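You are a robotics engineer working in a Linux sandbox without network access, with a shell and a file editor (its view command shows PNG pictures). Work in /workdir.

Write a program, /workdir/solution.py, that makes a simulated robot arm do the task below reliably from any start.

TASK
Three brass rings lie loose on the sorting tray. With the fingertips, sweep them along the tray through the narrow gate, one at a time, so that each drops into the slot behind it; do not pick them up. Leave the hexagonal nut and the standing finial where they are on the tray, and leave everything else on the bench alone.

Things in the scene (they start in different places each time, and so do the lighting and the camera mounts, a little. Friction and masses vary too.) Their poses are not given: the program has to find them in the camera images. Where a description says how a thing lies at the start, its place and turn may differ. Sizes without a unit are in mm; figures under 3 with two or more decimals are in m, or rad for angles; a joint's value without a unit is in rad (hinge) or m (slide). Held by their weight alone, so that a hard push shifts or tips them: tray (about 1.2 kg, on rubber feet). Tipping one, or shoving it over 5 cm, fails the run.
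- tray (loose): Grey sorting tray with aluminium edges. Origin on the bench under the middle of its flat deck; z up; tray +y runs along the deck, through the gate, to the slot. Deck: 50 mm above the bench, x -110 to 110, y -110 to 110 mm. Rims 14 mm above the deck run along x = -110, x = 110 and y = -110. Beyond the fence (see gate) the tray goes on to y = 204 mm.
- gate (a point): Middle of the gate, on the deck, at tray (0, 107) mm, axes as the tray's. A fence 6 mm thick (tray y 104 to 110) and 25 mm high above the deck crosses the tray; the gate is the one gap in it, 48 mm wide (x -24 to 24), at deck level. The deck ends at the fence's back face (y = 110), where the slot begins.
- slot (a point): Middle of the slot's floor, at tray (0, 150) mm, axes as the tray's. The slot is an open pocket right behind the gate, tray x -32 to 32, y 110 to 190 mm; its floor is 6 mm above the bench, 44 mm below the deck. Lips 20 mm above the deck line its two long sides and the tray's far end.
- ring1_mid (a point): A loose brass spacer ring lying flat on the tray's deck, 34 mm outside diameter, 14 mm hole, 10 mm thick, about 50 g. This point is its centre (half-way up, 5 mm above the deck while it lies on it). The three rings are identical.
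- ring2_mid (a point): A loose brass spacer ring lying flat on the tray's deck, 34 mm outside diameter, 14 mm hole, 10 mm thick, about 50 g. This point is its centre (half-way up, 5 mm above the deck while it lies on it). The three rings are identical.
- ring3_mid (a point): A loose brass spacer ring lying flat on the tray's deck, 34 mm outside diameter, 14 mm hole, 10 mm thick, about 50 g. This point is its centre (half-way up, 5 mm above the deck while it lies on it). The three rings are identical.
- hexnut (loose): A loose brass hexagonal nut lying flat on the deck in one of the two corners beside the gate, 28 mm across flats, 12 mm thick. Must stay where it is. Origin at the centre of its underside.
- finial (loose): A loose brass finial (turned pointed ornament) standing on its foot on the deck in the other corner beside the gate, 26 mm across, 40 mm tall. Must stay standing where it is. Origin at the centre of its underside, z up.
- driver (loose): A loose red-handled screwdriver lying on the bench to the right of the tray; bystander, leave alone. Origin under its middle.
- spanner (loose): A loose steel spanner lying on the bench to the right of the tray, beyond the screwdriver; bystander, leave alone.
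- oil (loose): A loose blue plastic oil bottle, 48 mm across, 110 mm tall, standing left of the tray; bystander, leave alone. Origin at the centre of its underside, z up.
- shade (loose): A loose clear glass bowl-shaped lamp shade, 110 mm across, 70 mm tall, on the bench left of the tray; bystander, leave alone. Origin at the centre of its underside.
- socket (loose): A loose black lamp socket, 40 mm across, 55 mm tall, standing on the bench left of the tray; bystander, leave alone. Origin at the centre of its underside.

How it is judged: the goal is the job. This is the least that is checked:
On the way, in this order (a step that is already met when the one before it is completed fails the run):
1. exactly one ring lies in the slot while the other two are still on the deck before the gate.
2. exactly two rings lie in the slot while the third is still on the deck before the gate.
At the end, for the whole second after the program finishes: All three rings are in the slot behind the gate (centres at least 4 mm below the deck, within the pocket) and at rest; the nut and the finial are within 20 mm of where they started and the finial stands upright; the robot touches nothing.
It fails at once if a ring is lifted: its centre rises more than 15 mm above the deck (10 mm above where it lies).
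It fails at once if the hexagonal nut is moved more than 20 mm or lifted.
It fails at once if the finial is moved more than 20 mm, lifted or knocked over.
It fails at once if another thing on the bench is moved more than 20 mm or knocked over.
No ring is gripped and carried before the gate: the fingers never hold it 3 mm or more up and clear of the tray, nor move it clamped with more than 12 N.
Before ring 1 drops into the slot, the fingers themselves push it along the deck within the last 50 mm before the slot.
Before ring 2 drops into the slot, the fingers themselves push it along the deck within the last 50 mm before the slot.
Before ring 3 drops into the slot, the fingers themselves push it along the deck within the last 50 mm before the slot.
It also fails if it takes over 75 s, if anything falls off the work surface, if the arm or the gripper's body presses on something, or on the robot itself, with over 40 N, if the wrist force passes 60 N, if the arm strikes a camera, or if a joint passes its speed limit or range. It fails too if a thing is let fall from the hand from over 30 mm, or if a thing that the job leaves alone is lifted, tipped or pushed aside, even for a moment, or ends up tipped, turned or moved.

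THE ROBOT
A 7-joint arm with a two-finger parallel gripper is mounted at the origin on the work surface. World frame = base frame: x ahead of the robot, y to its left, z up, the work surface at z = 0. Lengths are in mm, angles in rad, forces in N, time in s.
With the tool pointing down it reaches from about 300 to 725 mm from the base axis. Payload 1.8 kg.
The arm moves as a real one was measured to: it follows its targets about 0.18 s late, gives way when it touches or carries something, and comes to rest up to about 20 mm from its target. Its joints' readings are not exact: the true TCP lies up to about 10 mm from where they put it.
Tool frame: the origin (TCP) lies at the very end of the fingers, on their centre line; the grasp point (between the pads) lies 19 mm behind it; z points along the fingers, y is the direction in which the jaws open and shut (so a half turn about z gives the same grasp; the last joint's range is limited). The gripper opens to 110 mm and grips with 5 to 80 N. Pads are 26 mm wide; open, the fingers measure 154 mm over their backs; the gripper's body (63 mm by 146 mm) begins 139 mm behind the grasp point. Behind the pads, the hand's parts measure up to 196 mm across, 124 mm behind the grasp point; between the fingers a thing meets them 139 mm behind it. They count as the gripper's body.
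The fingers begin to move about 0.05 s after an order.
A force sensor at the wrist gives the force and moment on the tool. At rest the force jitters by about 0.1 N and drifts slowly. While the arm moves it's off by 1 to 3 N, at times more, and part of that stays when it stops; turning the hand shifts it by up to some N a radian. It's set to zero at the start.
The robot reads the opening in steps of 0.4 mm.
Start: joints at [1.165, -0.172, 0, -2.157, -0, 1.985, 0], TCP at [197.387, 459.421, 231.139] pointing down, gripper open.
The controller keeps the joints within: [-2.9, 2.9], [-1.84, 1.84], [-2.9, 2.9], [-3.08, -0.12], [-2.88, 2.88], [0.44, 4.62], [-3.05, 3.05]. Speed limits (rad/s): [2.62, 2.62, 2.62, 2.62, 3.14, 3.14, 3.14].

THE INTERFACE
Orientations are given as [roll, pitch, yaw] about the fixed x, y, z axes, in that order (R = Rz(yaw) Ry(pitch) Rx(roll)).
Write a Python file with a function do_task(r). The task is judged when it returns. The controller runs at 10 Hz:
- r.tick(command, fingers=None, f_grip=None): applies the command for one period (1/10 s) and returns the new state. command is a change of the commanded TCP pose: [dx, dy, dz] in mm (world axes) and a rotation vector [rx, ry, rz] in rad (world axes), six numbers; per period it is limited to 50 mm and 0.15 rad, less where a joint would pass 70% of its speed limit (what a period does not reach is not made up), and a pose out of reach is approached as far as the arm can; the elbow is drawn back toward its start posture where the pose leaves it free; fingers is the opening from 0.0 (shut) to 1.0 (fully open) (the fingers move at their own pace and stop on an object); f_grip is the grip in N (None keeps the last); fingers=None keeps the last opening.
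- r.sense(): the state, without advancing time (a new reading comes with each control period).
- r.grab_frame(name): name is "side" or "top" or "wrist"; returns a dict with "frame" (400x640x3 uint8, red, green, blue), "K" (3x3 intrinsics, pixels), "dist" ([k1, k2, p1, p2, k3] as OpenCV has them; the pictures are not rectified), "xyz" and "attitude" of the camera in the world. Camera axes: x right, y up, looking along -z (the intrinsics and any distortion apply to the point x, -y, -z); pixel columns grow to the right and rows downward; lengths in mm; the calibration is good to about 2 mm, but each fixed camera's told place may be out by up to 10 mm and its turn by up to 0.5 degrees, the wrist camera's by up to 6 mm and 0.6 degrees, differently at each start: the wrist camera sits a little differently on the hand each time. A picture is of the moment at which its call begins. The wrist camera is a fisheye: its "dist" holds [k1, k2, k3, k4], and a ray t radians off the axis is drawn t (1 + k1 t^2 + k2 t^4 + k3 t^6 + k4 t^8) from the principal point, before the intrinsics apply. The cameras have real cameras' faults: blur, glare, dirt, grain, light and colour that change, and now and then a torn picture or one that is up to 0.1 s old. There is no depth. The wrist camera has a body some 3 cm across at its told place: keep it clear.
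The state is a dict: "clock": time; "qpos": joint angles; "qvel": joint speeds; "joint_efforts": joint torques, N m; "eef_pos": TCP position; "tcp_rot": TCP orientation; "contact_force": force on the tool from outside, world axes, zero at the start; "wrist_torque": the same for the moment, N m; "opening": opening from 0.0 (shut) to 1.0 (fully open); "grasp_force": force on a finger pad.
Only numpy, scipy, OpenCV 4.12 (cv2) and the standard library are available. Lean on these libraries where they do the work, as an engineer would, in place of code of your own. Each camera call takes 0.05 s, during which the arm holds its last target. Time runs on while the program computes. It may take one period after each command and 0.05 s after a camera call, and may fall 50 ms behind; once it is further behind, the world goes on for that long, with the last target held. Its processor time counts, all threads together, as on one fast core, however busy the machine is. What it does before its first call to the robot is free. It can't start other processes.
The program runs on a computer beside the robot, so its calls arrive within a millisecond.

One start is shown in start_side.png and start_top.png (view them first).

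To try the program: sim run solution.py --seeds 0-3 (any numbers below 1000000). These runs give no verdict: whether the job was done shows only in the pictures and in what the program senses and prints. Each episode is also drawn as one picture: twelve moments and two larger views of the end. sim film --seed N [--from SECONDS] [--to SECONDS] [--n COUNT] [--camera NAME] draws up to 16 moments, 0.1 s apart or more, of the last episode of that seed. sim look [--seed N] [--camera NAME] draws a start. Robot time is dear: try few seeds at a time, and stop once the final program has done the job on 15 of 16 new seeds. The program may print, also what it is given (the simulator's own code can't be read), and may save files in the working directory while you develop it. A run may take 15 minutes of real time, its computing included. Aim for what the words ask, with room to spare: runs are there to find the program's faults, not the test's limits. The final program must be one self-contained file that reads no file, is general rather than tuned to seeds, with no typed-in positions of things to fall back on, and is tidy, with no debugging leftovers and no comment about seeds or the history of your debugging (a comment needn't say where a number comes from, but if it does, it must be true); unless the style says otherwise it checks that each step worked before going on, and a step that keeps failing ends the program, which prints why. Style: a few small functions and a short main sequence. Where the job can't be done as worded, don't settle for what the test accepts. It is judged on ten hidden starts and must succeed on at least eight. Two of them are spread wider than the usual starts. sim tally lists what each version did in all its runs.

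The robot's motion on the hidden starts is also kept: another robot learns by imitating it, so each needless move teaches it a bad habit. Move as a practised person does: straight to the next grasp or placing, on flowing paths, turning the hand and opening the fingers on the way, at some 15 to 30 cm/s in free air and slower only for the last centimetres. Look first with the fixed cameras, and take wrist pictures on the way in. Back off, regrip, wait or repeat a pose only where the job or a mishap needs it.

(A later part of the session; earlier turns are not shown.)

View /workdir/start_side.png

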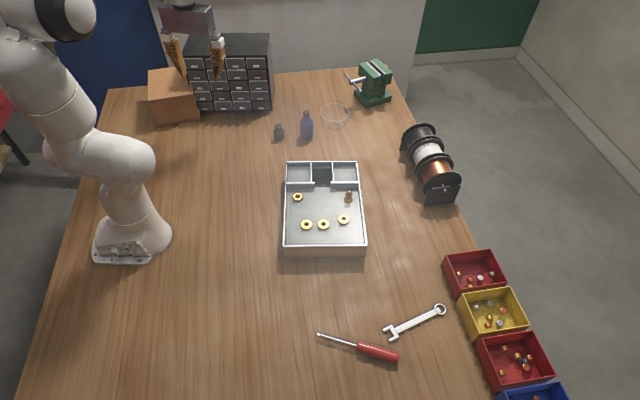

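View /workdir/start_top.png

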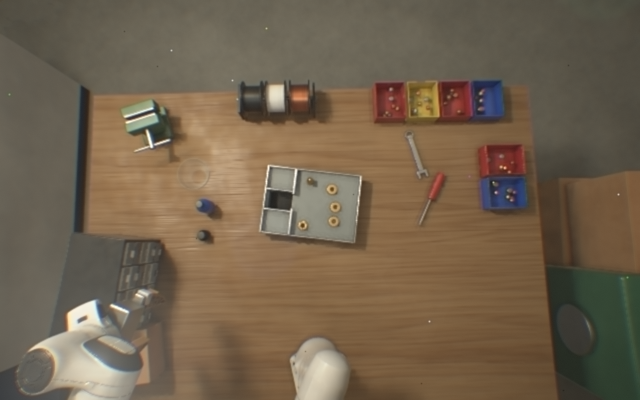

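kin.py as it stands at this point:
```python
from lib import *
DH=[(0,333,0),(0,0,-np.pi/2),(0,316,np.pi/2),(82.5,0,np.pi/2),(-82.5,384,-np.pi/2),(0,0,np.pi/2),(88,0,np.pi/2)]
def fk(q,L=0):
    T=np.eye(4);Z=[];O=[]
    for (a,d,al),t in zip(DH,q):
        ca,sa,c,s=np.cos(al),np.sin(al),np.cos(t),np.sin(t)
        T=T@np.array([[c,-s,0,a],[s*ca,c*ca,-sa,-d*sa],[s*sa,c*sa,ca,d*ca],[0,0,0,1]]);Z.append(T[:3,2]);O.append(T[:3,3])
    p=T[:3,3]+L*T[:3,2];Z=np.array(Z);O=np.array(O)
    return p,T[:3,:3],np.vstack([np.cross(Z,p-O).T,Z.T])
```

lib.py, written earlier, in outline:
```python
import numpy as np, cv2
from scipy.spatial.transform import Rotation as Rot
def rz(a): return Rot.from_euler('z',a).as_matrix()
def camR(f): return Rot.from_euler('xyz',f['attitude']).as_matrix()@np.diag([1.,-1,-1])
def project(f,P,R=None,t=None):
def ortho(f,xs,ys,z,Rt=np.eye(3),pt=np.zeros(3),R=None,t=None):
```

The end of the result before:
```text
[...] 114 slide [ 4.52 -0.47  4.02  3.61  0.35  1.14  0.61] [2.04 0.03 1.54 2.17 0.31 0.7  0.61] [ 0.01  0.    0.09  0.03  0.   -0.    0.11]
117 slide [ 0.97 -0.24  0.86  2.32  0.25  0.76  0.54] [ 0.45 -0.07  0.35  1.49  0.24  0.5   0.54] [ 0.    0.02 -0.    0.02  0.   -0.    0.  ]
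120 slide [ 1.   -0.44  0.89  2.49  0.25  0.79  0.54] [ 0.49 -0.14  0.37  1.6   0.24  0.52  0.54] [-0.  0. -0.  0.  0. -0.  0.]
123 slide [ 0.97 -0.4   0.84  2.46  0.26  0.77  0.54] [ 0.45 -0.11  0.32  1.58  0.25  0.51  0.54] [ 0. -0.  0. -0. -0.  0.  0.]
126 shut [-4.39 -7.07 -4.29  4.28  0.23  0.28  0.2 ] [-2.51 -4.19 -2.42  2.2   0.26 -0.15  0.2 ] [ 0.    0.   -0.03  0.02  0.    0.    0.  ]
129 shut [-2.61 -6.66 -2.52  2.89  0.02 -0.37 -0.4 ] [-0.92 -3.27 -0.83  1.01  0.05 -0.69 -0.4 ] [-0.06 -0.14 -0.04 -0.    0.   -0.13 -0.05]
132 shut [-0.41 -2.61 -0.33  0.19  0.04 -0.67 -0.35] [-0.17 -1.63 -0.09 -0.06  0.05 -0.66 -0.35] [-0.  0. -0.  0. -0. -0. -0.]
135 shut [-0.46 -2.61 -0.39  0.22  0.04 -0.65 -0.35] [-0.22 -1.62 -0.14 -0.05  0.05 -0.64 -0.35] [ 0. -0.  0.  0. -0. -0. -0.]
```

```bash
cd /workdir; cat > armsim.py <<'E'
from kin import *
Q0=np.array([1.165,-0.172,0,-2.157,0,1.985,0])
def frames(q):
    T=np.eye(4);o=[]
    for (a,d,al),t in zip(DH,q):
        ca,sa,c,s=np.cos(al),np.sin(al),np.cos(t),np.sin(t)
        T=T@np.array([[c,-s,0,a/1e3],[s*ca,c*ca,-sa,-d*sa/1e3],[s*sa,c*sa,ca,d*ca/1e3],[0,0,0,1]]);o.append(T)
    return np.array(o)
MS=[4.97,.65,3.23,3.59,1.23,1.67,1.7];CM=[(0,0,-.05),(0,-.03,0),(.027,.039,-.066),(-.053,.104,.027),(-.012,.041,-.038),(.06,-.014,-.01),(0,0,.12)]
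def mass(q,arm):
    F=frames(q);Z=F[:,:3,2];O=F[:,:3,3];M=np.eye(7)*arm
    for i in range(7):
        c=O[i]+F[i,:3,:3]@CM[i];J=np.cross(Z,c-O).T;J[:,i+1:]=0;W=Z.T.copy();W[:,i+1:]=0
        M+=MS[i]*J.T@J+.015*W.T@W
    return M
P0=np.r_[.4,1.,.6,1.1,.7,.9,.45, 0,-.6,0,.5,0,.2,.1, .03,.1,1.,.3,1.]
class Arm:
    def __init__(s,P=P0,q=Q0):
        s.P=P;s.q=q.copy();s.v=np.zeros(7);s.qd=q.copy();s.t=0;p,R,_=fk(q,348.3);s.p=p;s.R=Rot.from_matrix(R);s.h=[(-1,q.copy()),(0,q.copy())];s.fr=np.zeros(7)
    def run(s,T):
        P=s.P;Jf=fk(s.q,107)[2];Jf[:3]/=1e3
        K=np.diag([40,30,50,25,35,25,10])+Jf.T@np.diag([400,400,400,15,15,15])@Jf
        D=P[16]*np.diag([4,6,5,5,3,2,1])+P[18]*Jf.T@np.diag([37,37,37,2,2,2])@Jf
        M=mass(s.q,P[15]);dt=.01;A=np.linalg.inv(M+dt*D);ts=[a for a,_ in s.h[-8:]];qs=np.array([b for _,b in s.h[-8:]])
        for _ in range(int(round(T/dt))):
            s.t+=dt;qd=np.array([np.interp(s.t-P[14],ts,c) for c in qs.T])
            v=A@(M@s.v+dt*(K@(qd-s.q)-P[7:14]-s.fr))
            for _ in range(3):
                for j in range(7):
                    f=min(max(s.fr[j]+v[j]/(dt*A[j,j]),-P[j]),P[j]);v-=dt*A[:,j]*(f-s.fr[j]);s.fr[j]=f
            s.v=v;s.q=s.q+dt*v
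    def sense(s):
        p,R,_=fk(s.q,348.3);return dict(clock=s.t,eef_pos=p,tcp_rot=Rot.from_matrix(R).as_euler('xyz'),qpos=s.q.copy(),qvel=s.v.copy(),contact_force=np.zeros(3),opening=.18)
    def tick(s,c,fingers=None,f_grip=None):
        c=np.asarray(c);s.p=s.p+c[:3];s.R=Rot.from_rotvec(c[3:])*s.R;q=s.qd.copy()
        J=fk(q,348.3)[2];q+=(np.eye(7)-np.linalg.pinv(J)@J)@(Q0-q)*.1*s.P[17]
        for _ in range(3):
            p,R,J=fk(q,348.3);q+=np.linalg.pinv(J)@np.r_[s.p-p,(s.R*Rot.from_matrix(R).inv()).as_rotvec()]
        s.h+=[(s.t+1e-6,s.qd),(s.t+.1,q)];s.qd=q;s.run(.1);return s.sense()
def replay(P,log,s0):
    a=Arm(P);a.t=log[0]['s']['clock']-.1;o=[];p=s0;R=Rot.from_euler('xyz',[np.pi,.0019,1.165])
    for l in log:
        a.run(l['s']['clock']-.1-a.t);Rn=Rot.from_rotvec(l['R'])
        s=a.tick(np.r_[l['cmd']-p,(Rn*R.inv()).as_rotvec()]);p=l['cmd'];R=Rn
        o.append(np.r_[s['eef_pos']-l['s']['eef_pos'],100*(Rot.from_euler('xyz',s['tcp_rot'])*Rot.from_euler('xyz',l['s']['tcp_rot']).inv()).as_rotvec(),10*(s['qpos']-l['s']['qpos'])[2]])
    return np.array(o)
if __name__=='__main__':
    import pickle,glob
    from scipy.optimize import least_squares
    np.set_printoptions(precision=3,suppress=True,linewidth=200)
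    d,b,log=pickle.load(open(sorted(glob.glob('data/p1*'))[0],'rb'));s0=np.array([197.415,459.49,229.98])
    m=np.ones(len(log),bool);m[91:114]=0
    print(np.sqrt((replay(P0,log,s0)[m]**2).mean(0)))
    r=least_squares(lambda P:np.r_[replay(P,log,s0)[m].ravel(),(P-P0)*2],P0,diff_step=None,jac=lambda P:(lambda f:np.array([(f(P+e*.005)-f(P-e*.005))/.01 for e in np.eye(len(P))]).T)(lambda P:np.r_[replay(P,log,s0)[m].ravel(),(P-P0)*2]),max_nfev=10)
    print(r.x);e=replay(r.x,log,s0);print(np.sqrt((e[m]**2).mean(0)));np.save('P.npy',r.x);print(e[::6])
E
OMP_NUM_THREADS=1 timeout 900 python3 armsim.py
```

```bash
cd /workdir; python3 -c "
from lib import *
import pickle,glob
d,b,log=pickle.load(open(sorted(glob.glob('data/p1*'))[0],'rb'))
o=[ortho(log[i]['f'],np.arange(-140,140,.4),np.arange(230,-140,-.4),z,rz(b[-1]),b[-2]) for i,z in ((17,66),(48,64),(137,70))]
cv2.imwrite('a.png',np.clip(np.hstack(o)[...,::-1]*1.35,0,255))
"
```

View /workdir/a.png

```text
[2.634 5.693 2.216 0.679 0.421 0.797 4.138]
[ 0.909  1.117  0.443  1.09   0.897  0.96   0.519  1.73  -1.282 -2.086  0.919 -0.013  0.058  0.104  0.085  0.072  0.933  3.113  1.114]
[1.2   1.066 0.826 0.693 0.526 0.515 2.995]
[[ 0.292 -0.35   0.996  0.029 -0.337 -0.02   0.175]
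 [-1.169 -0.919  0.619 -0.103 -0.346 -0.275  0.344]
 [-0.782 -1.321  0.417 -1.024 -0.745 -0.238  0.022]
 [-0.846 -0.801 -0.701 -1.125 -0.002 -0.096 -0.783]
 [-0.195 -0.711 -0.69  -0.926  0.023  0.223 -1.655]
 [-0.219 -1.568 -0.29  -0.992 -0.107  0.109 -2.315]
 [ 0.146 -0.378  0.443 -0.886 -0.202  0.157 -3.025]
 [ 0.398 -0.839  1.392 -0.632 -0.379  0.186 -3.349]
 [ 0.178 -0.968  1.374 -0.695 -0.319  0.123 -3.624]
 [-0.08  -1.62   0.028  0.157 -0.164  0.047 -3.889]
 [-0.401  0.082 -0.858  0.404  0.053  0.455 -3.73 ]
 [-0.94   1.976 -0.297  0.242 -0.065  0.657 -3.633]
 [-0.602  1.031 -0.011  0.33  -0.107  0.343 -3.61 ]
 [-1.03   1.183  0.197  0.194 -0.048 -0.415 -3.527]
 [-1.121  1.328  0.377  0.065 -0.075 -1.041 -3.406]
 [-1.13   1.545  0.493 -0.042 -0.102 -1.722 -3.239]
 [-0.822  1.802 -8.683 -0.193  0.056 -2.19  -3.066]
 [-0.902  1.762 -9.414 -0.194  0.11  -2.189 -3.029]
 [-0.087  2.255 -7.805 -0.03  -0.171 -2.159 -3.052]
 [ 3.429 -0.744 -3.223  0.294 -1.005 -0.164 -3.236]
 [ 2.585  0.155 -0.531  0.494 -1.343  0.61  -3.164]
 [ 2.382 -0.054 -0.686  0.479 -1.305  0.585 -3.166]
 [-0.319 -0.852 -0.386  1.342 -0.355 -0.549 -3.522]]
```

```text
[ WARN:0@0.516] global loadsave.cpp:1063 imwrite_ Unsupported depth image for selected encoder is fallbacked to CV_8U.
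```

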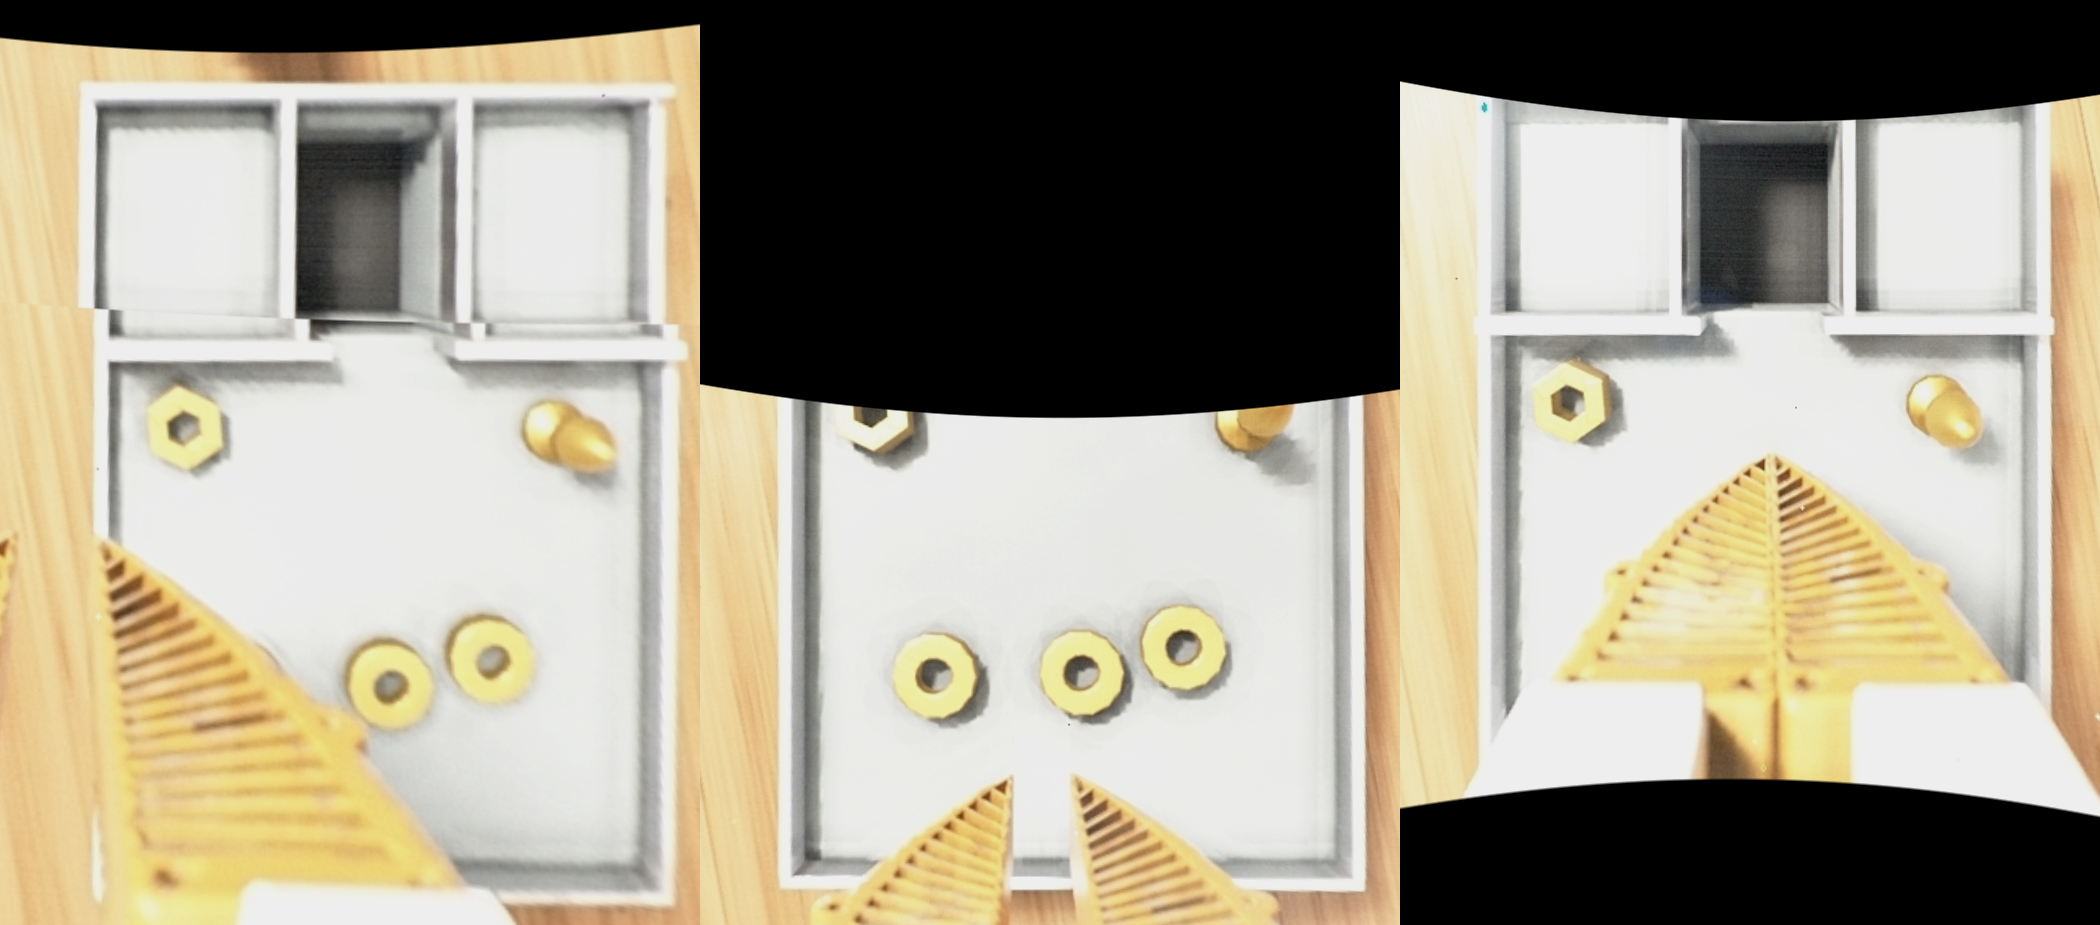

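```bash
cd /workdir; for s in $(seq 7 24); do sim look --seed $s --camera side >/dev/null; done; python3 -c "
import cv2,numpy as np
im=[cv2.resize(cv2.imread(f'pics/look_{i}.png')[100:300,220:440],None,fx=1.5,fy=1.5,interpolation=cv2.INTER_CUBIC) for i in range(7,25)]
cv2.imwrite('a.png',np.vstack([np.hstack(im[i:i+6]) for i in (0,6,12)]))"
cat > fit0.py <<'E'
from lib import *
import pickle,glob,time
from scipy.optimize import least_squares
np.set_printoptions(precision=2,suppress=True,linewidth=200)
W=[((-112.5,-112.5),(112.5,-112.5),64),((-112.5,-110),(-112.5,100),64),((112.5,-110),(112.5,100),64),((-112.5,112),(-112.5,195),64),((112.5,112),(112.5,195),64),((-112,201),(112,201),70),
((-110,107),(-24,107),75),((24,107),(110,107),75),((-34.5,112),(-34.5,195),70),((34.5,112),(34.5,195),70)]
P=[];N=[];ID=[]
for k,(a,b,z) in enumerate(W):
    a,b=np.array(a),np.array(b);L=np.linalg.norm(b-a);d=(b-a)/L
    for u in np.arange(5,L-3,6):P.append([*(a+d*u),z]);N.append([abs(d[1]),abs(d[0]),0]);ID.append(k)
P,N,ID=map(np.array,(P,N,ID))
def tw(p,X): return X@Rot.from_euler('xyz',[p[4],p[5],p[3]]).as_matrix().T+p[:3]
def fit(f,p):
    g=np.log(cv2.GaussianBlur(f['frame'][...,2].astype(np.float32),(0,0),.7)+10)
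    for reach in (14,7,4,3):
        o=np.arange(-reach-5,reach+5.01,.5);X=tw(p,P[:,None]+o[:,None]*N[:,None]);uv=project(f,X).astype(np.float32)
        pr=cv2.remap(g,uv,None,cv2.INTER_LINEAR,borderValue=np.nan)
        pr[uv[...,1]>210+.75*np.maximum(0,abs(uv[...,0]-320)-30)]=np.nan
        gr=np.gradient(pr,axis=1);sc=np.sqrt(np.maximum(gr[:,5:-15],0)+.002)*np.sqrt(np.maximum(-gr[:,15:-5],0)+.002)
        ok=np.isfinite(sc).all(1);k=np.nan_to_num(sc).argmax(1)+10
        Q=uv[np.arange(len(P)),k][ok];n=(uv[:,-1]-uv[:,0])[ok];
        t=project(f,tw(p,P+N[:,[1,0,2]]))[ok]-project(f,tw(p,P))[ok];m=t[:,::-1]*[1,-1];m/=(m*n).sum(1)[:,None]/(o[-1]-o[0])
        res=lambda p:((project(f,tw(p,P[ok]))-Q)*m).sum(1)
        p=least_squares(lambda p:np.r_[res(p),p[4:]*50],p,loss='cauchy',f_scale=reach/6,x_scale=[1,1,1,.01,.01,.01]).x
    e=res(p)
    return p,(abs(e)<1).mean(),np.array([np.median(e[ID[ok]==k]) if (ID[ok]==k).sum()>3 else np.nan for k in range(len(W))])
if __name__=='__main__':
  d,b,log=pickle.load(open(sorted(glob.glob('data/p1*'))[0],'rb'))
  for i,l in enumerate(log):
    if l['f'] and i>10:
        t=time.time();p,q,e=fit(l['f'],np.r_[b[-2],b[-1],0,0]);print(i,p*[1,1,1,57,57,57],round(q,2),e,round(time.time()-t,3))
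E
python3 fit0.py
```

View /workdir/a.png

```text
11 [524.58  60.23  -8.27 -11.78   1.58  -3.68] 0.56 [ 0.23  0.03  0.13 -0.04   nan  0.82 -0.45 -2.9  -1.56 -0.04] 0.105
14 [506.19  54.72  13.71 -12.02  -2.02   0.41] 0.71 [-3.25  0.53 -0.27 -0.48  0.07 -0.04  0.09  0.51 -0.04  1.47] 0.077
17 [518.17  55.23  -0.71  -8.84   2.69   0.16] 0.42 [ 0.19 -1.12 -1.04 -0.49  0.   -0.92  1.83 -0.32  0.61  1.12] 0.204
20 [511.37  53.53   2.59 -11.88   0.52  -0.51] 0.91 [ 0.02  0.57  0.02 -0.96  0.01   nan  0.42 -0.52 -0.56  0.43] 0.061
23 [510.97  54.41   4.38 -12.11  -0.34   0.03] 0.87 [-0.31  0.04 -0.02   nan   nan   nan  2.06  0.13   nan   nan] 0.07
26 [510.9   54.08   4.18 -11.92  -0.45  -0.  ] 1.0 [ 0.  0. -0. nan nan nan nan nan nan nan] 0.04
29 [510.81  54.07   4.3  -11.93  -0.45  -0.  ] 1.0 [-0.  0. -0. nan nan nan nan nan nan nan] 0.043
32 [510.81  54.03   4.24 -11.92  -0.47  -0.04] 1.0 [-0.05  0.   -0.     nan   nan   nan   nan   nan   nan   nan] 0.043
35 [510.82  54.1    4.01 -11.95  -0.5   -0.  ] 1.0 [ 0.   -0.   -0.01   nan   nan   nan   nan   nan   nan   nan] 0.041
38 [510.64  54.12   3.67 -11.83  -0.88  -0.03] 1.0 [0.08 0.   0.    nan  nan  nan  nan  nan  nan  nan] 0.047
41 [510.67  54.69   4.08 -11.72  -0.63   0.  ] 1.0 [-0.  0.  0. nan nan nan nan nan nan nan] 0.04
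44 [510.76  55.15   4.22 -11.79  -0.38   0.  ] 1.0 [-0.  0. -0. nan nan nan nan nan nan nan] 0.033
47 [510.79  55.27   4.23 -11.77  -0.41   0.  ] 1.0 [-0.  0. -0. nan nan nan nan nan nan nan] 0.037
48 [510.75  55.09   4.22 -11.76  -0.42   0.  ] 1.0 [-0.   -0.01  0.     nan   nan   nan   nan   nan   nan   nan] 0.038
51 [510.61  54.94   4.24 -11.74  -0.45  -0.  ] 1.0 [ 0.    0.   -0.01   nan   nan   nan   nan   nan   nan   nan] 0.037
54 [515.67  80.66   4.29 -11.78  -0.28  -0.  ] 0.97 [ 0.72  0.   -0.01   nan   nan   nan   nan   nan   nan   nan] 0.072
57 [509.84  56.37   4.96 -11.79  -0.43  -0.28] 0.99 [  nan  0.01 -0.   -0.01 -0.04   nan -0.04 -0.08 -0.25  0.74] 0.049
60 [509.55  56.9    4.96 -11.77  -0.4   -0.44] 0.96 [  nan  0.01 -0.01  0.02 -0.05   nan -0.05 -0.02 -0.22  0.26] 0.051
63 [509.36  57.32   5.06 -11.73  -0.27  -0.37] 1.0 [  nan  0.04  0.01  0.   -0.26   nan  0.07  0.02 -0.23  0.34] 0.029
66 [509.28  57.08   5.24 -11.72  -0.43  -0.34] 0.99 [  nan  0.02 -0.01  0.01  0.01   nan -0.14 -0.11 -0.23  0.28] 0.053
68 [509.27  57.23   5.11 -11.74  -0.37  -0.34] 0.99 [  nan  0.02 -0.    0.02 -0.05   nan  0.    0.06 -0.23  0.74] 0.047
69 [509.36  57.32   5.1  -11.71  -0.3   -0.31] 0.99 [  nan  0.03  0.01 -0.   -0.34   nan  0.07  0.07 -0.23  0.79] 0.046
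73 [509.09  57.27   4.59 -11.77  -0.25  -0.32] 1.0 [  nan  0.02  0.    0.02 -0.05   nan -0.    0.06 -0.23  0.25] 0.044
77 [509.3   57.2    5.   -11.72  -0.4   -0.38] 1.0 [  nan  0.01 -0.03  0.02  0.03   nan  0.02 -0.01 -0.23  0.3 ] 0.043
81 [509.3   57.29   5.07 -11.7   -0.45  -0.39] 1.0 [  nan  0.02  0.02  0.02  0.01   nan  0.02  0.06 -0.27  0.73] 0.041
85 [509.16  57.43   5.16 -11.72  -0.5   -0.61] 1.0 [  nan  0.02  0.01  0.01 -0.01   nan  0.03 -0.01 -0.22  0.28] 0.051
89 [509.11  57.51   5.1  -11.7   -0.41  -0.61] 1.0 [  nan  0.01 -0.    0.03 -0.02   nan  0.01 -0.03 -0.43  0.3 ] 0.045
93 [509.08  57.76   4.82 -11.72  -0.32  -0.63] 1.0 [  nan  0.02  0.02 -0.01  0.04   nan  0.02 -0.02 -0.23  0.29] 0.051
99 [509.07  57.74   4.85 -11.7   -0.34  -0.64] 1.0 [  nan  0.02  0.01  0.02  0.02   nan  0.02 -0.03 -0.65  0.36] 0.043
109 [509.12  57.67   5.03 -11.7   -0.38  -0.5 ] 1.0 [  nan  0.01 -0.01  0.04 -0.05   nan  0.01  0.01 -0.51  0.46] 0.04
112 [509.09  58.15   5.02 -11.71  -0.31  -0.61] 1.0 [  nan  0.04  0.04 -0.02 -0.38   nan  0.06 -0.01 -0.22  0.32] 0.039
115 [508.59  57.46   5.47 -11.75  -0.45  -0.42] 1.0 [  nan -0.   -0.01  0.06 -0.02   nan -0.01  0.03 -0.25  0.23] 0.04
118 [508.64  57.99   4.95 -11.7   -0.22  -0.69] 0.93 [  nan  0.05  0.02  0.   -0.06 -2.4   0.02  0.   -0.24  0.25] 0.045
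121 [508.57  57.99   5.02 -11.73  -0.26  -0.65] 0.93 [  nan  0.03 -0.    0.05 -0.04 -2.54 -0.02 -0.03 -0.54  0.43] 0.05
123 [508.55  58.04   5.05 -11.74  -0.24  -0.48] 0.93 [  nan  0.02 -0.01  0.05 -0.03 -2.57 -0.04  0.03 -0.33  0.64] 0.048
126 [508.68  57.98   4.89 -11.72  -0.21  -0.66] 0.93 [  nan  0.05  0.01  0.02 -0.05 -2.47 -0.01 -0.03 -0.65  0.33] 0.054
129 [508.91  56.65   7.47 -11.63  -1.04  -0.53] 1.0 [  nan -0.09 -0.06  0.39 -0.1    nan -0.03  0.03 -0.51  0.49] 0.056
132 [509.02  57.66   5.1  -11.68  -0.37  -0.59] 1.0 [  nan  0.02  0.    0.03 -0.03   nan  0.03  0.   -0.62  0.36] 0.052
135 [509.07  57.73   5.04 -11.71  -0.3   -0.64] 0.99 [  nan  0.02  0.01  0.02 -0.01   nan  0.04  0.   -0.65  0.34] 0.055
137 [509.    57.71   5.04 -11.71  -0.3   -0.47] 0.99 [  nan  0.02  0.    0.03 -0.01   nan  0.03  0.03 -0.48  0.51] 0.053
```

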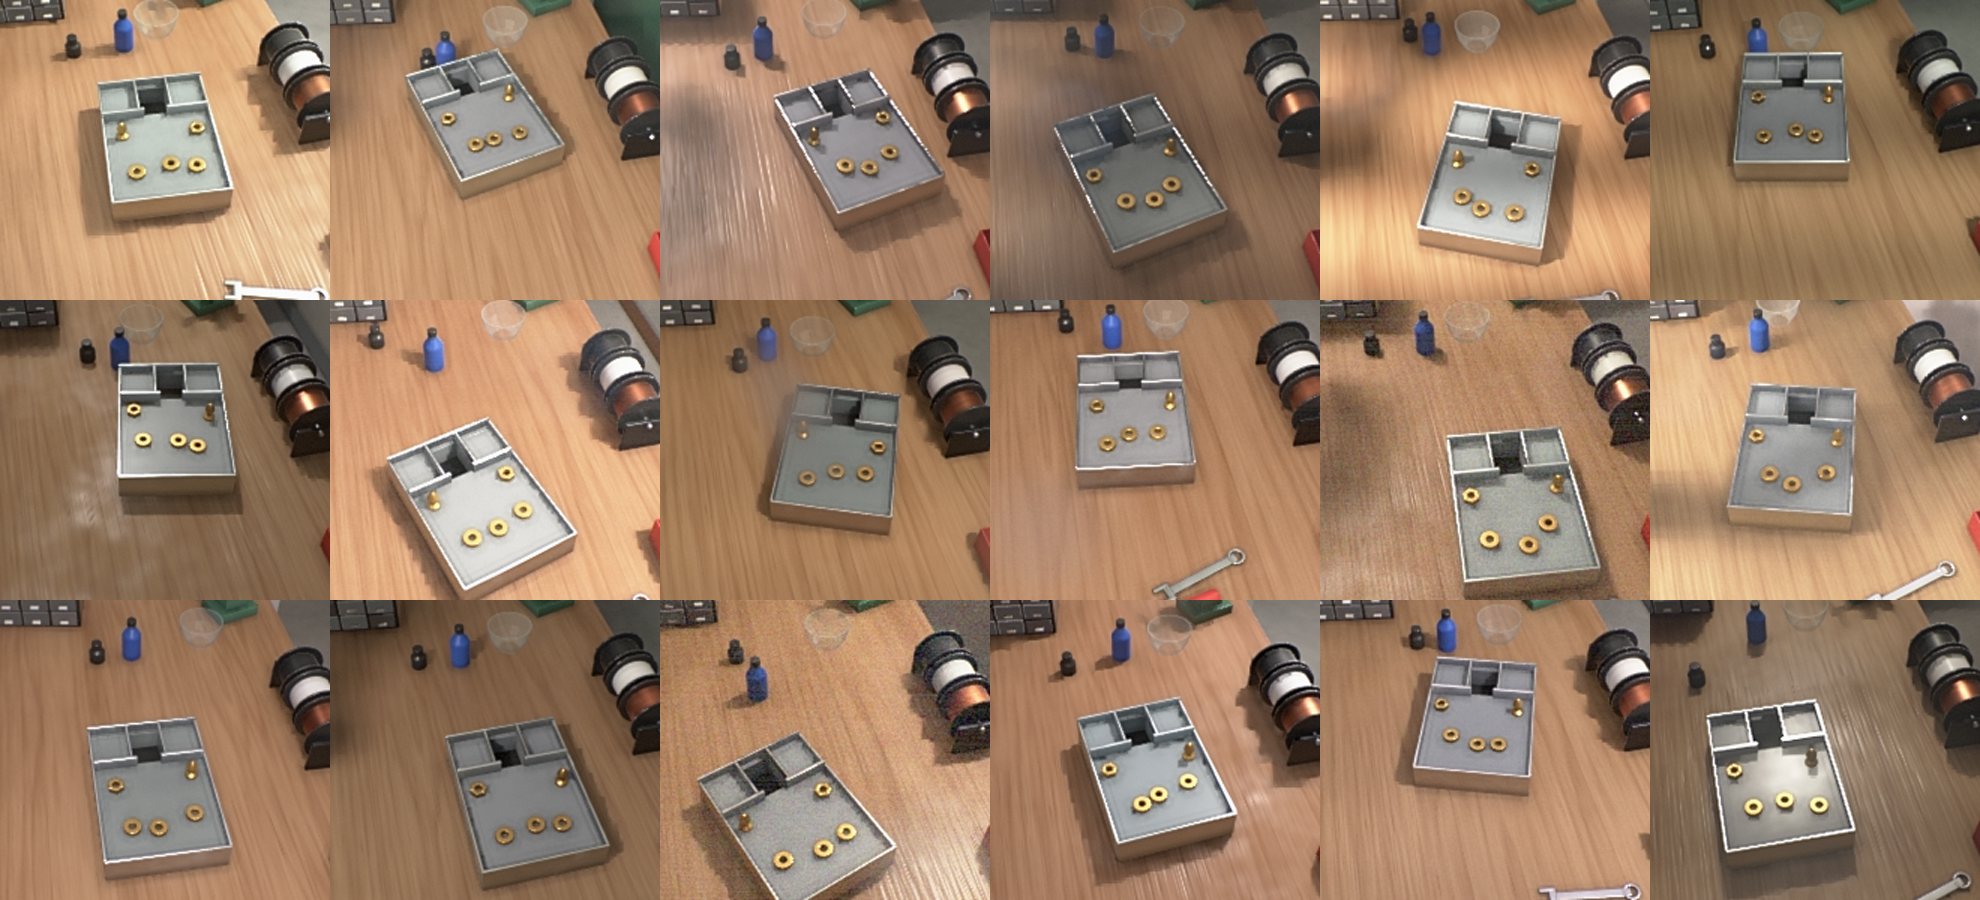

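```bash
cd /workdir; cat > tune.py <<'E'
from armsim import *
from scipy.interpolate import BPoly
import itertools,sys
from multiprocessing import Pool
U=np.linspace(0,1,60)
def bez(*p): return BPoly(np.array(p,float)[:,None],[0,1])(U)
def timing(P,vmax,vend,acc):
    ds=np.linalg.norm(np.diff(P[:,:3],axis=0),axis=1)+1e-6;s=np.r_[0,np.cumsum(ds)];m=(s[1:]+s[:-1])/2
    v=np.minimum(vmax,np.sqrt(np.minimum(2*acc*m,vend**2+2*acc*(s[-1]-m))));return np.r_[0,np.cumsum(ds/v)]
def trial(P,tray,yaw,lead,kp,ki,kd,pic):
    a=Arm(P);cmd=a.p.copy();I=np.zeros(3);y=1.165;s=a.sense();out=[];n=0;ep=np.zeros(3)
    def W(Q): return np.c_[Q[:,:3]@rz(yaw).T+tray,Q[:,3]+yaw+np.pi/2]
    def follow(Q,vmax,vend,acc):
        nonlocal cmd,I,y,s,n,ep
        T=timing(Q,vmax,vend,acc);t0=s['clock']+.1;ref=lambda t:np.array([np.interp(t,T,c) for c in Q.T]);tr=[]
        while s['clock']-t0<T[-1]-.1:
            t=s['clock']-t0;e=ref(t)[:3]-s['eef_pos'];I=np.clip(I+ki*.1*np.clip(e,-5,5),-15,15);g=ref(t+lead)
            c=g[:3]+kp*e+I+kd*(e-ep);ep=e;s=a.tick(np.r_[c-cmd,0,0,g[3]-y]);cmd=c;y=g[3];n+=1
            tr.append((s['eef_pos']-tray)@rz(yaw))
            if n%pic==0:a.run(.05);s['clock']+=.05
        return np.array(tr)
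    p=np.r_[(a.p-tray)@rz(yaw),1.165-yaw-np.pi/2]
    for k,(x,yy) in enumerate([(5,-35),(-60,-25),(65,-45)]):
        c=bez((x,yy),(0,55),(0,118));d=np.gradient(c,axis=0);d/=np.linalg.norm(d,axis=1)[:,None];h=.6*np.arctan2(-d[:,0],d[:,1])
        Q=np.c_[c-23*d,np.full(60,53),h];Q=np.vstack([Q[0]-np.r_[9*d[0],0,0],Q]);l=Q[0]
        if k==0:
            follow(W(bez(p,(p+l)/2*[1,1,0,1]+[0,0,230,0],l+[0,0,130,0],l+[0,0,10,0])),270,30,500);follow(W(np.array([l+[0,0,10,0],l+[0,0,5,0],l])),30,30,500)
        else: tr=follow(W(bez(p,p+[0,-30,40,0],l+[0,0,55,0],l)),230,20,600)
        land=(s['eef_pos']-tray)@rz(yaw)-l[:3]
        tr=follow(W(Q),110,20,400);p=Q[-1]
        lat=tr[:,0]-np.interp(tr[:,1],Q[:,1],Q[:,0]);on=tr[:,1]>Q[1,1]-2
        out.append([*abs(land),abs(lat[on]).max(),abs(lat[tr[:,1]>60]).max(),tr[on,2].max()-53,53-tr[:,2].min()])
    return np.array(out)
PA=np.load('P.npy');PB=P0.copy();PB[14:19]=PA[14:19];PB[17]=.3
def ev(g):
    o=np.vstack([trial(P,np.array([*t,0.]),y,*g,3) for P in (PA,PB) for t,y in (((500,60),-.2),((600,-80),.4),((450,-50),-.45))])
    return g,o.mean(0),o.max(0)
if __name__=='__main__':
    np.set_printoptions(precision=1,suppress=True,linewidth=200)
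    for g,m,x in Pool(4).map(ev,[(.25,0,0,0)]+list(itertools.product((.22,.27),(.4,.8,1.2),(1.5,3),(0,1)))):print(g,m,x)
E
OMP_NUM_THREADS=1 python3 tune.py
```

```text
(0.25, 0, 0, 0) [ 7.5  4.   5.7  9.3  5.4 -1.1  4. ] [12.5 11.9 10.8 15.  10.8  2.5  7.5]
(0.22, 0.4, 1.5, 0) [5.2 5.5 8.2 8.  4.6 1.3 5.9] [12.1  8.9 13.1 14.5  6.8  5.2  8.3]
(0.22, 0.4, 1.5, 1) [ 4.6  5.8  7.1 12.3  6.3  4.2  8.5] [12.2 19.2 16.3 22.  14.3 10.5 15.6]
(0.22, 0.4, 3, 0) [7.2 5.5 9.8 9.  4.  2.4 6.9] [15.7  9.5 14.2 15.9  8.1  5.7 10.4]
(0.22, 0.4, 3, 1) [ 5.4  5.4  7.5 13.2  5.9  4.9  9.3] [15.5 22.  14.6 25.8 14.9 10.5 16.5]
(0.22, 0.8, 1.5, 0) [5.  4.6 3.4 8.8 4.6 2.7 7.4] [11.9  8.6  6.9 18.5  8.3  6.1 12.3]
(0.22, 0.8, 1.5, 1) [ 97.9 124.  131.8 448.  422.5 432.9 215.5] [ 443.2  479.3  771.8 1181.4 1181.4 1243.5  768.6]
(0.22, 0.8, 3, 0) [7.2 5.1 4.4 8.9 5.  4.5 8.2] [15.9 10.7  8.2 16.1  9.6  8.3 12.9]
(0.22, 0.8, 3, 1) [236.6 204.9 132.3 476.4 445.5 434.  213.2] [ 783.8  929.8  587.7 1051.4 1051.4 1111.5  780.8]
(0.22, 1.2, 1.5, 0) [141.2 164.8  53.  478.7 447.4 316.1 164. ] [1038.5  980.6  337.3 1526.  1526.  1167.2  629. ]
(0.22, 1.2, 1.5, 1) [340.8 306.2 282.7 952.9 904.3 755.3 317.5] [1088.5  805.3 1049.5 1437.7 1285.5 1272.7  723.4]
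(0.22, 1.2, 3, 0) [183.2 170.9  69.7 585.5 509.7 478.4 266.9] [1118.7  814.7  435.7 1481.8 1481.8 1203.1  735.5]
(0.22, 1.2, 3, 1) [340.5 278.  318.6 894.2 835.3 884.4 264.9] [ 754.1  824.1  619.1 1526.7 1526.7 1251.9  628.8]
(0.27, 0.4, 1.5, 0) [4.9 3.3 4.8 8.1 4.1 0.9 4.3] [11.2  6.4  9.8 13.   6.   4.   7. ]
(0.27, 0.4, 1.5, 1) [ 3.7  4.5  5.7 11.9  5.8  4.   7.2] [13.1 18.5 13.9 23.1 13.4  9.7 13.7]
(0.27, 0.4, 3, 0) [7.  3.9 5.7 8.9 3.8 2.3 5.3] [13.   8.6 10.6 14.7  7.5  5.2  9.2]
(0.27, 0.4, 3, 1) [ 5.7  5.5  6.  12.8  6.9  4.7  7.6] [17.  17.6 11.5 25.  15.6  9.6 14.3]
(0.27, 0.8, 1.5, 0) [3.5 3.9 1.8 8.6 4.3 2.2 5.7] [ 9.2  7.8  4.  17.1  7.5  4.5 10.1]
(0.27, 0.8, 1.5, 1) [216.4 153.3 130.8 566.4 550.6 561.5 274.8] [1358.8  804.3  459.6 1371.9 1371.9 1213.5  772.2]
(0.27, 0.8, 3, 0) [5.  4.4 2.8 8.5 4.8 3.3 6.5] [10.3  9.5  5.6 16.  10.1  5.3 11.3]
(0.27, 0.8, 3, 1) [211.4 180.3  67.1 579.2 539.6 499.8 194.1] [ 722.3 1136.4  266.7 1325.6 1325.6 1264.7  674.2]
(0.27, 1.2, 1.5, 0) [ 19.1  66.3  30.  236.7 227.4 190.4 106.1] [ 177.4  399.1  160.1 1065.4 1065.4 1262.1  547.9]
(0.27, 1.2, 1.5, 1) [393.8 221.4 324.8 907.6 864.9 767.7 319.1] [1021.2  681.8  948.6 1489.5 1489.5 1316.2  682.3]
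(0.27, 1.2, 3, 0) [180.8 106.  100.  367.4 356.  352.7 164.7] [ 860.1  472.8  809.7 1264.9 1264.9 1336.6  627.3]
(0.27, 1.2, 3, 1) [509.1 394.4 227.3 850.7 809.  852.1 470.5] [1101.7 1237.2  652.9 1342.3 1342.3 1211.4  782.5]
```

```bash
cd /workdir; sed -i 's/@(Q0-q)\*.1\*s.P\[17\]/[:,2]*(-q[2])*.1*s.P[17]/; s/.03,.1,1.,.3,1.\]/.07,.1,1.,.8,1.]/' armsim.py; OMP_NUM_THREADS=1 timeout 900 python3 armsim.py
```

```text
[1.181 2.153 2.228 0.145 0.509 0.18  0.084]
[ 0.695  1.073  0.774  1.122  0.658  0.984  0.451 -0.201 -1.34   0.132  0.793 -0.033  0.116  0.075  0.083  0.1    1.085  0.805  0.996]
[1.096 0.343 0.564 0.244 0.475 0.105 0.063]
[[-0.082 -0.207  0.911  0.131 -0.056 -0.001 -0.   ]
 [-0.169  0.065  0.436  0.034 -0.055 -0.152 -0.009]
 [-1.08  -0.864 -0.107 -0.74   0.207 -0.104 -0.004]
 [-0.678 -0.763 -0.656 -0.66   0.342  0.028 -0.116]
 [ 0.028  0.241 -0.658 -0.111  0.258  0.174 -0.17 ]
 [ 0.02  -0.056 -0.391 -0.105  0.204  0.069 -0.104]
 [ 0.135 -0.134 -0.103 -0.121  0.321  0.015 -0.046]
 [ 0.846  0.046  0.606  0.028 -0.004  0.087  0.008]
 [ 0.627  0.072  0.571  0.021  0.057  0.047  0.056]
 [ 0.355  0.126  0.254  0.09   0.075  0.286  0.067]
 [-0.836 -0.072  0.104 -0.037  0.069  0.015  0.053]
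 [-0.854 -0.093  0.255 -0.031  0.045 -0.055  0.052]
 [-0.865 -0.347  0.131 -0.036  0.071  0.02   0.046]
 [-0.922 -0.228  0.237 -0.014  0.08  -0.001  0.03 ]
 [-0.939 -0.21   0.304 -0.009  0.084 -0.01   0.018]
 [-0.858 -0.21   0.354 -0.014  0.082 -0.017  0.006]
 [-0.081 -0.114 -8.748 -0.11   0.249  0.005 -0.002]
 [-0.119 -0.065 -9.406 -0.125  0.279  0.03  -0.009]
 [ 1.056  0.225 -7.229 -0.035 -0.13   0.056 -0.015]
 [ 3.08   0.813 -3.011  0.176 -0.898  0.102 -0.023]
 [ 2.327  0.564 -0.331  0.258 -1.257 -0.054 -0.042]
 [ 2.25   0.632 -0.382  0.257 -1.244 -0.04  -0.04 ]
 [-0.54  -0.044 -0.103  0.09  -0.5    0.122 -0.021]]
```

```bash
cd /workdir; python3 - <<'E'
s=open('tune.py').read()
s=s.replace("def trial(P,tray,yaw,lead,kp,ki,kd,pic):","def trial(P,tray,yaw,lead,kp,ki,lam,v0,fs,ac,pic):")
s=s.replace("""            c=g[:3]+kp*e+I+kd*(e-ep);ep=e;s=a.tick(np.r_[c-cmd,0,0,g[3]-y]);cmd=c;y=g[3];n+=1
""","""            v=(ref(t+lead+.05)-ref(t+lead-.05))/.1;q=s['qpos'];J=fk(q,348.3)[2];Jf=fk(q,107)[2];Jf[:3]/=1e3;Ji=np.linalg.pinv(J)
            acc=(ref(t+lead+.1)-2*g+ref(t+lead-.1))/.01
            qv=Ji@np.r_[v[:3]+lam*e,0,0,v[3]]-.8*q[2]*(np.eye(7)-Ji@J)[2]
            K=np.diag([40,30,50,25,35,25,10])+Jf.T@np.diag([400,400,400,15,15,15])@Jf
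            D=1.085*np.diag([4,6,5,5,3,2,1])+Jf.T@np.diag([37,37,37,2,2,2])@Jf
            dx=J@np.linalg.solve(K,fs*PA[:7]*np.tanh(qv/v0)+PA[7:14]+D@Ji@np.r_[v[:3],0,0,v[3]]+ac*np.array([1.5,2,1.5,1,.15,.2,.1])*(Ji@np.r_[acc[:3],0,0,acc[3]]))
            c=g[:3]+kp*e+I+dx[:3];Rc=Rot.from_rotvec(dx[3:])*Rot.from_euler('xyz',[np.pi,0,g[3]]);s=a.tick(np.r_[c-cmd,(Rc*a.R.inv()).as_rotvec()]);cmd=c;n+=1
""")
s=s.replace("PB=P0.copy();PB[14:19]=PA[14:19];PB[17]=.3","PB=PA.copy();PB[:7]*=[1.25,.75,1.2,1.25,.8,.8,1.1];PB[7:14]+=[.1,.3,0,-.2,0,.1,0];PB[14]=.07")
s=s.replace("[(.25,0,0,0)]+list(itertools.product((.22,.27),(.4,.8,1.2),(1.5,3),(0,1)))","list(itertools.product((.14,.17),(0,.3),(0,1.),(0,3),(.02,),(1,),(0,1)))")
open('tune2.py','w').write(s)
E
OMP_NUM_THREADS=1 python3 tune2.py
```

```text
(0.14, 0, 0, 0, 0.02, 1, 0) [2.3 3.7 4.4 2.3 1.4 1.7 3.8] [ 6.1  6.1 11.   3.6  3.   4.4  9.6]
(0.14, 0, 0, 0, 0.02, 1, 1) [4.1 1.9 4.2 3.6 1.4 1.7 0.9] [12.4  5.4 13.4  7.9  2.6  3.9  2.8]
(0.14, 0, 0, 3, 0.02, 1, 0) [2.3 3.8 4.7 2.3 1.1 1.7 3.7] [ 6.2  6.3 11.   3.7  2.   4.4  9.7]
(0.14, 0, 0, 3, 0.02, 1, 1) [3.1 1.3 4.8 2.8 1.3 1.6 0.9] [12.3  3.3 13.3  6.7  2.6  3.6  1.7]
(0.14, 0, 1.0, 0, 0.02, 1, 0) [5.5 7.  5.2 4.4 2.4 0.8 6.6] [ 9.6 12.7 11.5  7.   5.8  3.5 11.2]
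(0.14, 0, 1.0, 0, 0.02, 1, 1) [4.1 2.8 4.7 5.1 2.7 0.3 4.3] [ 9.   5.9 14.7  9.8  4.8  1.8  8.5]
(0.14, 0, 1.0, 3, 0.02, 1, 0) [5.1 6.8 4.4 3.9 2.3 0.6 6.3] [ 7.9 10.5 11.2  7.   4.9  2.8 12.2]
(0.14, 0, 1.0, 3, 0.02, 1, 1) [4.1 3.  4.3 4.4 2.9 0.2 3.6] [ 8.8  5.8 14.5  7.6  5.8  2.1  7.8]
(0.14, 0.3, 0, 0, 0.02, 1, 0) [3.4 4.5 2.4 3.7 1.3 2.8 5.6] [ 8.   7.7  7.9  7.5  2.5  7.3 12.8]
(0.14, 0.3, 0, 0, 0.02, 1, 1) [2.9 2.2 3.2 2.9 1.1 1.9 2.5] [11.3  4.9 11.7  4.9  2.1  4.5  4.1]
(0.14, 0.3, 0, 3, 0.02, 1, 0) [3.1 4.8 2.6 3.2 1.  3.2 5.7] [ 7.1  8.1  7.8  5.8  2.2  7.4 13. ]
(0.14, 0.3, 0, 3, 0.02, 1, 1) [2.2 2.  3.1 2.4 1.2 2.  2.3] [11.2  5.  11.6  4.3  2.2  4.3  4.1]
(0.14, 0.3, 1.0, 0, 0.02, 1, 0) [5.8 6.4 3.  5.  1.5 2.  8. ] [ 9.7  8.4  7.1  8.2  2.8  6.5 14.4]
(0.14, 0.3, 1.0, 0, 0.02, 1, 1) [3.2 2.9 4.  4.5 2.1 0.8 5. ] [ 8.7  5.5 11.8  9.8  5.   3.3  7.9]
(0.14, 0.3, 1.0, 3, 0.02, 1, 0) [5.3 6.  2.4 4.  1.7 2.2 7.9] [ 8.1  8.8  6.7  8.3  2.8  6.3 15. ]
(0.14, 0.3, 1.0, 3, 0.02, 1, 1) [3.2 3.2 3.6 3.6 2.  1.  4.6] [ 9.   5.9 11.7  5.   4.   2.7  8. ]
(0.17, 0, 0, 0, 0.02, 1, 0) [2.2 3.9 2.  2.2 1.3 1.9 3.9] [5.3 7.4 6.6 3.2 3.2 4.4 9.3]
(0.17, 0, 0, 0, 0.02, 1, 1) [4.5 2.1 4.2 3.4 1.6 1.6 1.2] [14.2  5.4 10.9  8.1  2.9  3.6  4.1]
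(0.17, 0, 0, 3, 0.02, 1, 0) [2.1 3.7 2.3 2.3 1.1 1.8 4. ] [5.3 7.5 6.4 3.7 2.1 4.4 9.4]
(0.17, 0, 0, 3, 0.02, 1, 1) [3.6 1.4 4.2 2.6 1.5 1.6 1.2] [14.2  3.2 10.9  7.3  3.1  3.5  3.9]
(0.17, 0, 1.0, 0, 0.02, 1, 0) [4.4 5.5 2.4 3.  1.8 1.  6. ] [ 7.5  9.7  6.2  5.5  5.5  3.2 11. ]
(0.17, 0, 1.0, 0, 0.02, 1, 1) [3.7 1.3 3.9 4.4 2.3 0.5 3.9] [12.6  3.7 12.   8.3  4.8  1.9  6.1]
(0.17, 0, 1.0, 3, 0.02, 1, 0) [4.1 5.1 2.  2.7 1.5 0.8 5.8] [ 7.3 10.4  5.4  5.8  2.9  2.3 10.2]
(0.17, 0, 1.0, 3, 0.02, 1, 1) [3.9 1.9 3.4 3.3 2.  0.5 3.7] [13.1  4.9 11.6  5.7  3.6  1.8  6.3]
(0.17, 0.3, 0, 0, 0.02, 1, 0) [2.8 4.1 1.8 3.1 1.2 2.9 5.2] [ 5.9  7.7  4.5  6.2  2.3  6.9 11. ]
(0.17, 0.3, 0, 0, 0.02, 1, 1) [3.6 2.1 3.1 2.8 1.3 1.8 2.2] [13.8  5.1  9.5  6.4  2.6  3.6  4.6]
(0.17, 0.3, 0, 3, 0.02, 1, 0) [2.7 4.2 2.4 2.9 1.  3.1 5.5] [ 6.   8.1  7.5  5.1  2.   6.7 10.2]
(0.17, 0.3, 0, 3, 0.02, 1, 1) [3.  1.8 3.2 2.1 1.3 2.  2. ] [13.6  4.3  9.5  3.3  2.7  3.6  4.3]
(0.17, 0.3, 1.0, 0, 0.02, 1, 0) [4.3 4.6 2.2 3.7 1.2 2.1 6.9] [ 7.2  8.6  5.4  7.2  2.7  5.8 12.5]
(0.17, 0.3, 1.0, 0, 0.02, 1, 1) [2.9 1.6 3.6 3.9 1.9 0.9 4.2] [12.3  4.8  9.7  8.7  5.1  2.7  6.5]
(0.17, 0.3, 1.0, 3, 0.02, 1, 0) [4.1 4.4 2.7 3.2 1.3 2.3 7.2] [ 7.3  9.8  6.9  7.   2.5  5.1 11.3]
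(0.17, 0.3, 1.0, 3, 0.02, 1, 1) [3.3 2.2 3.1 2.9 1.5 1.3 3.9] [12.5  5.   9.6  4.8  2.8  2.4  6.5]
```

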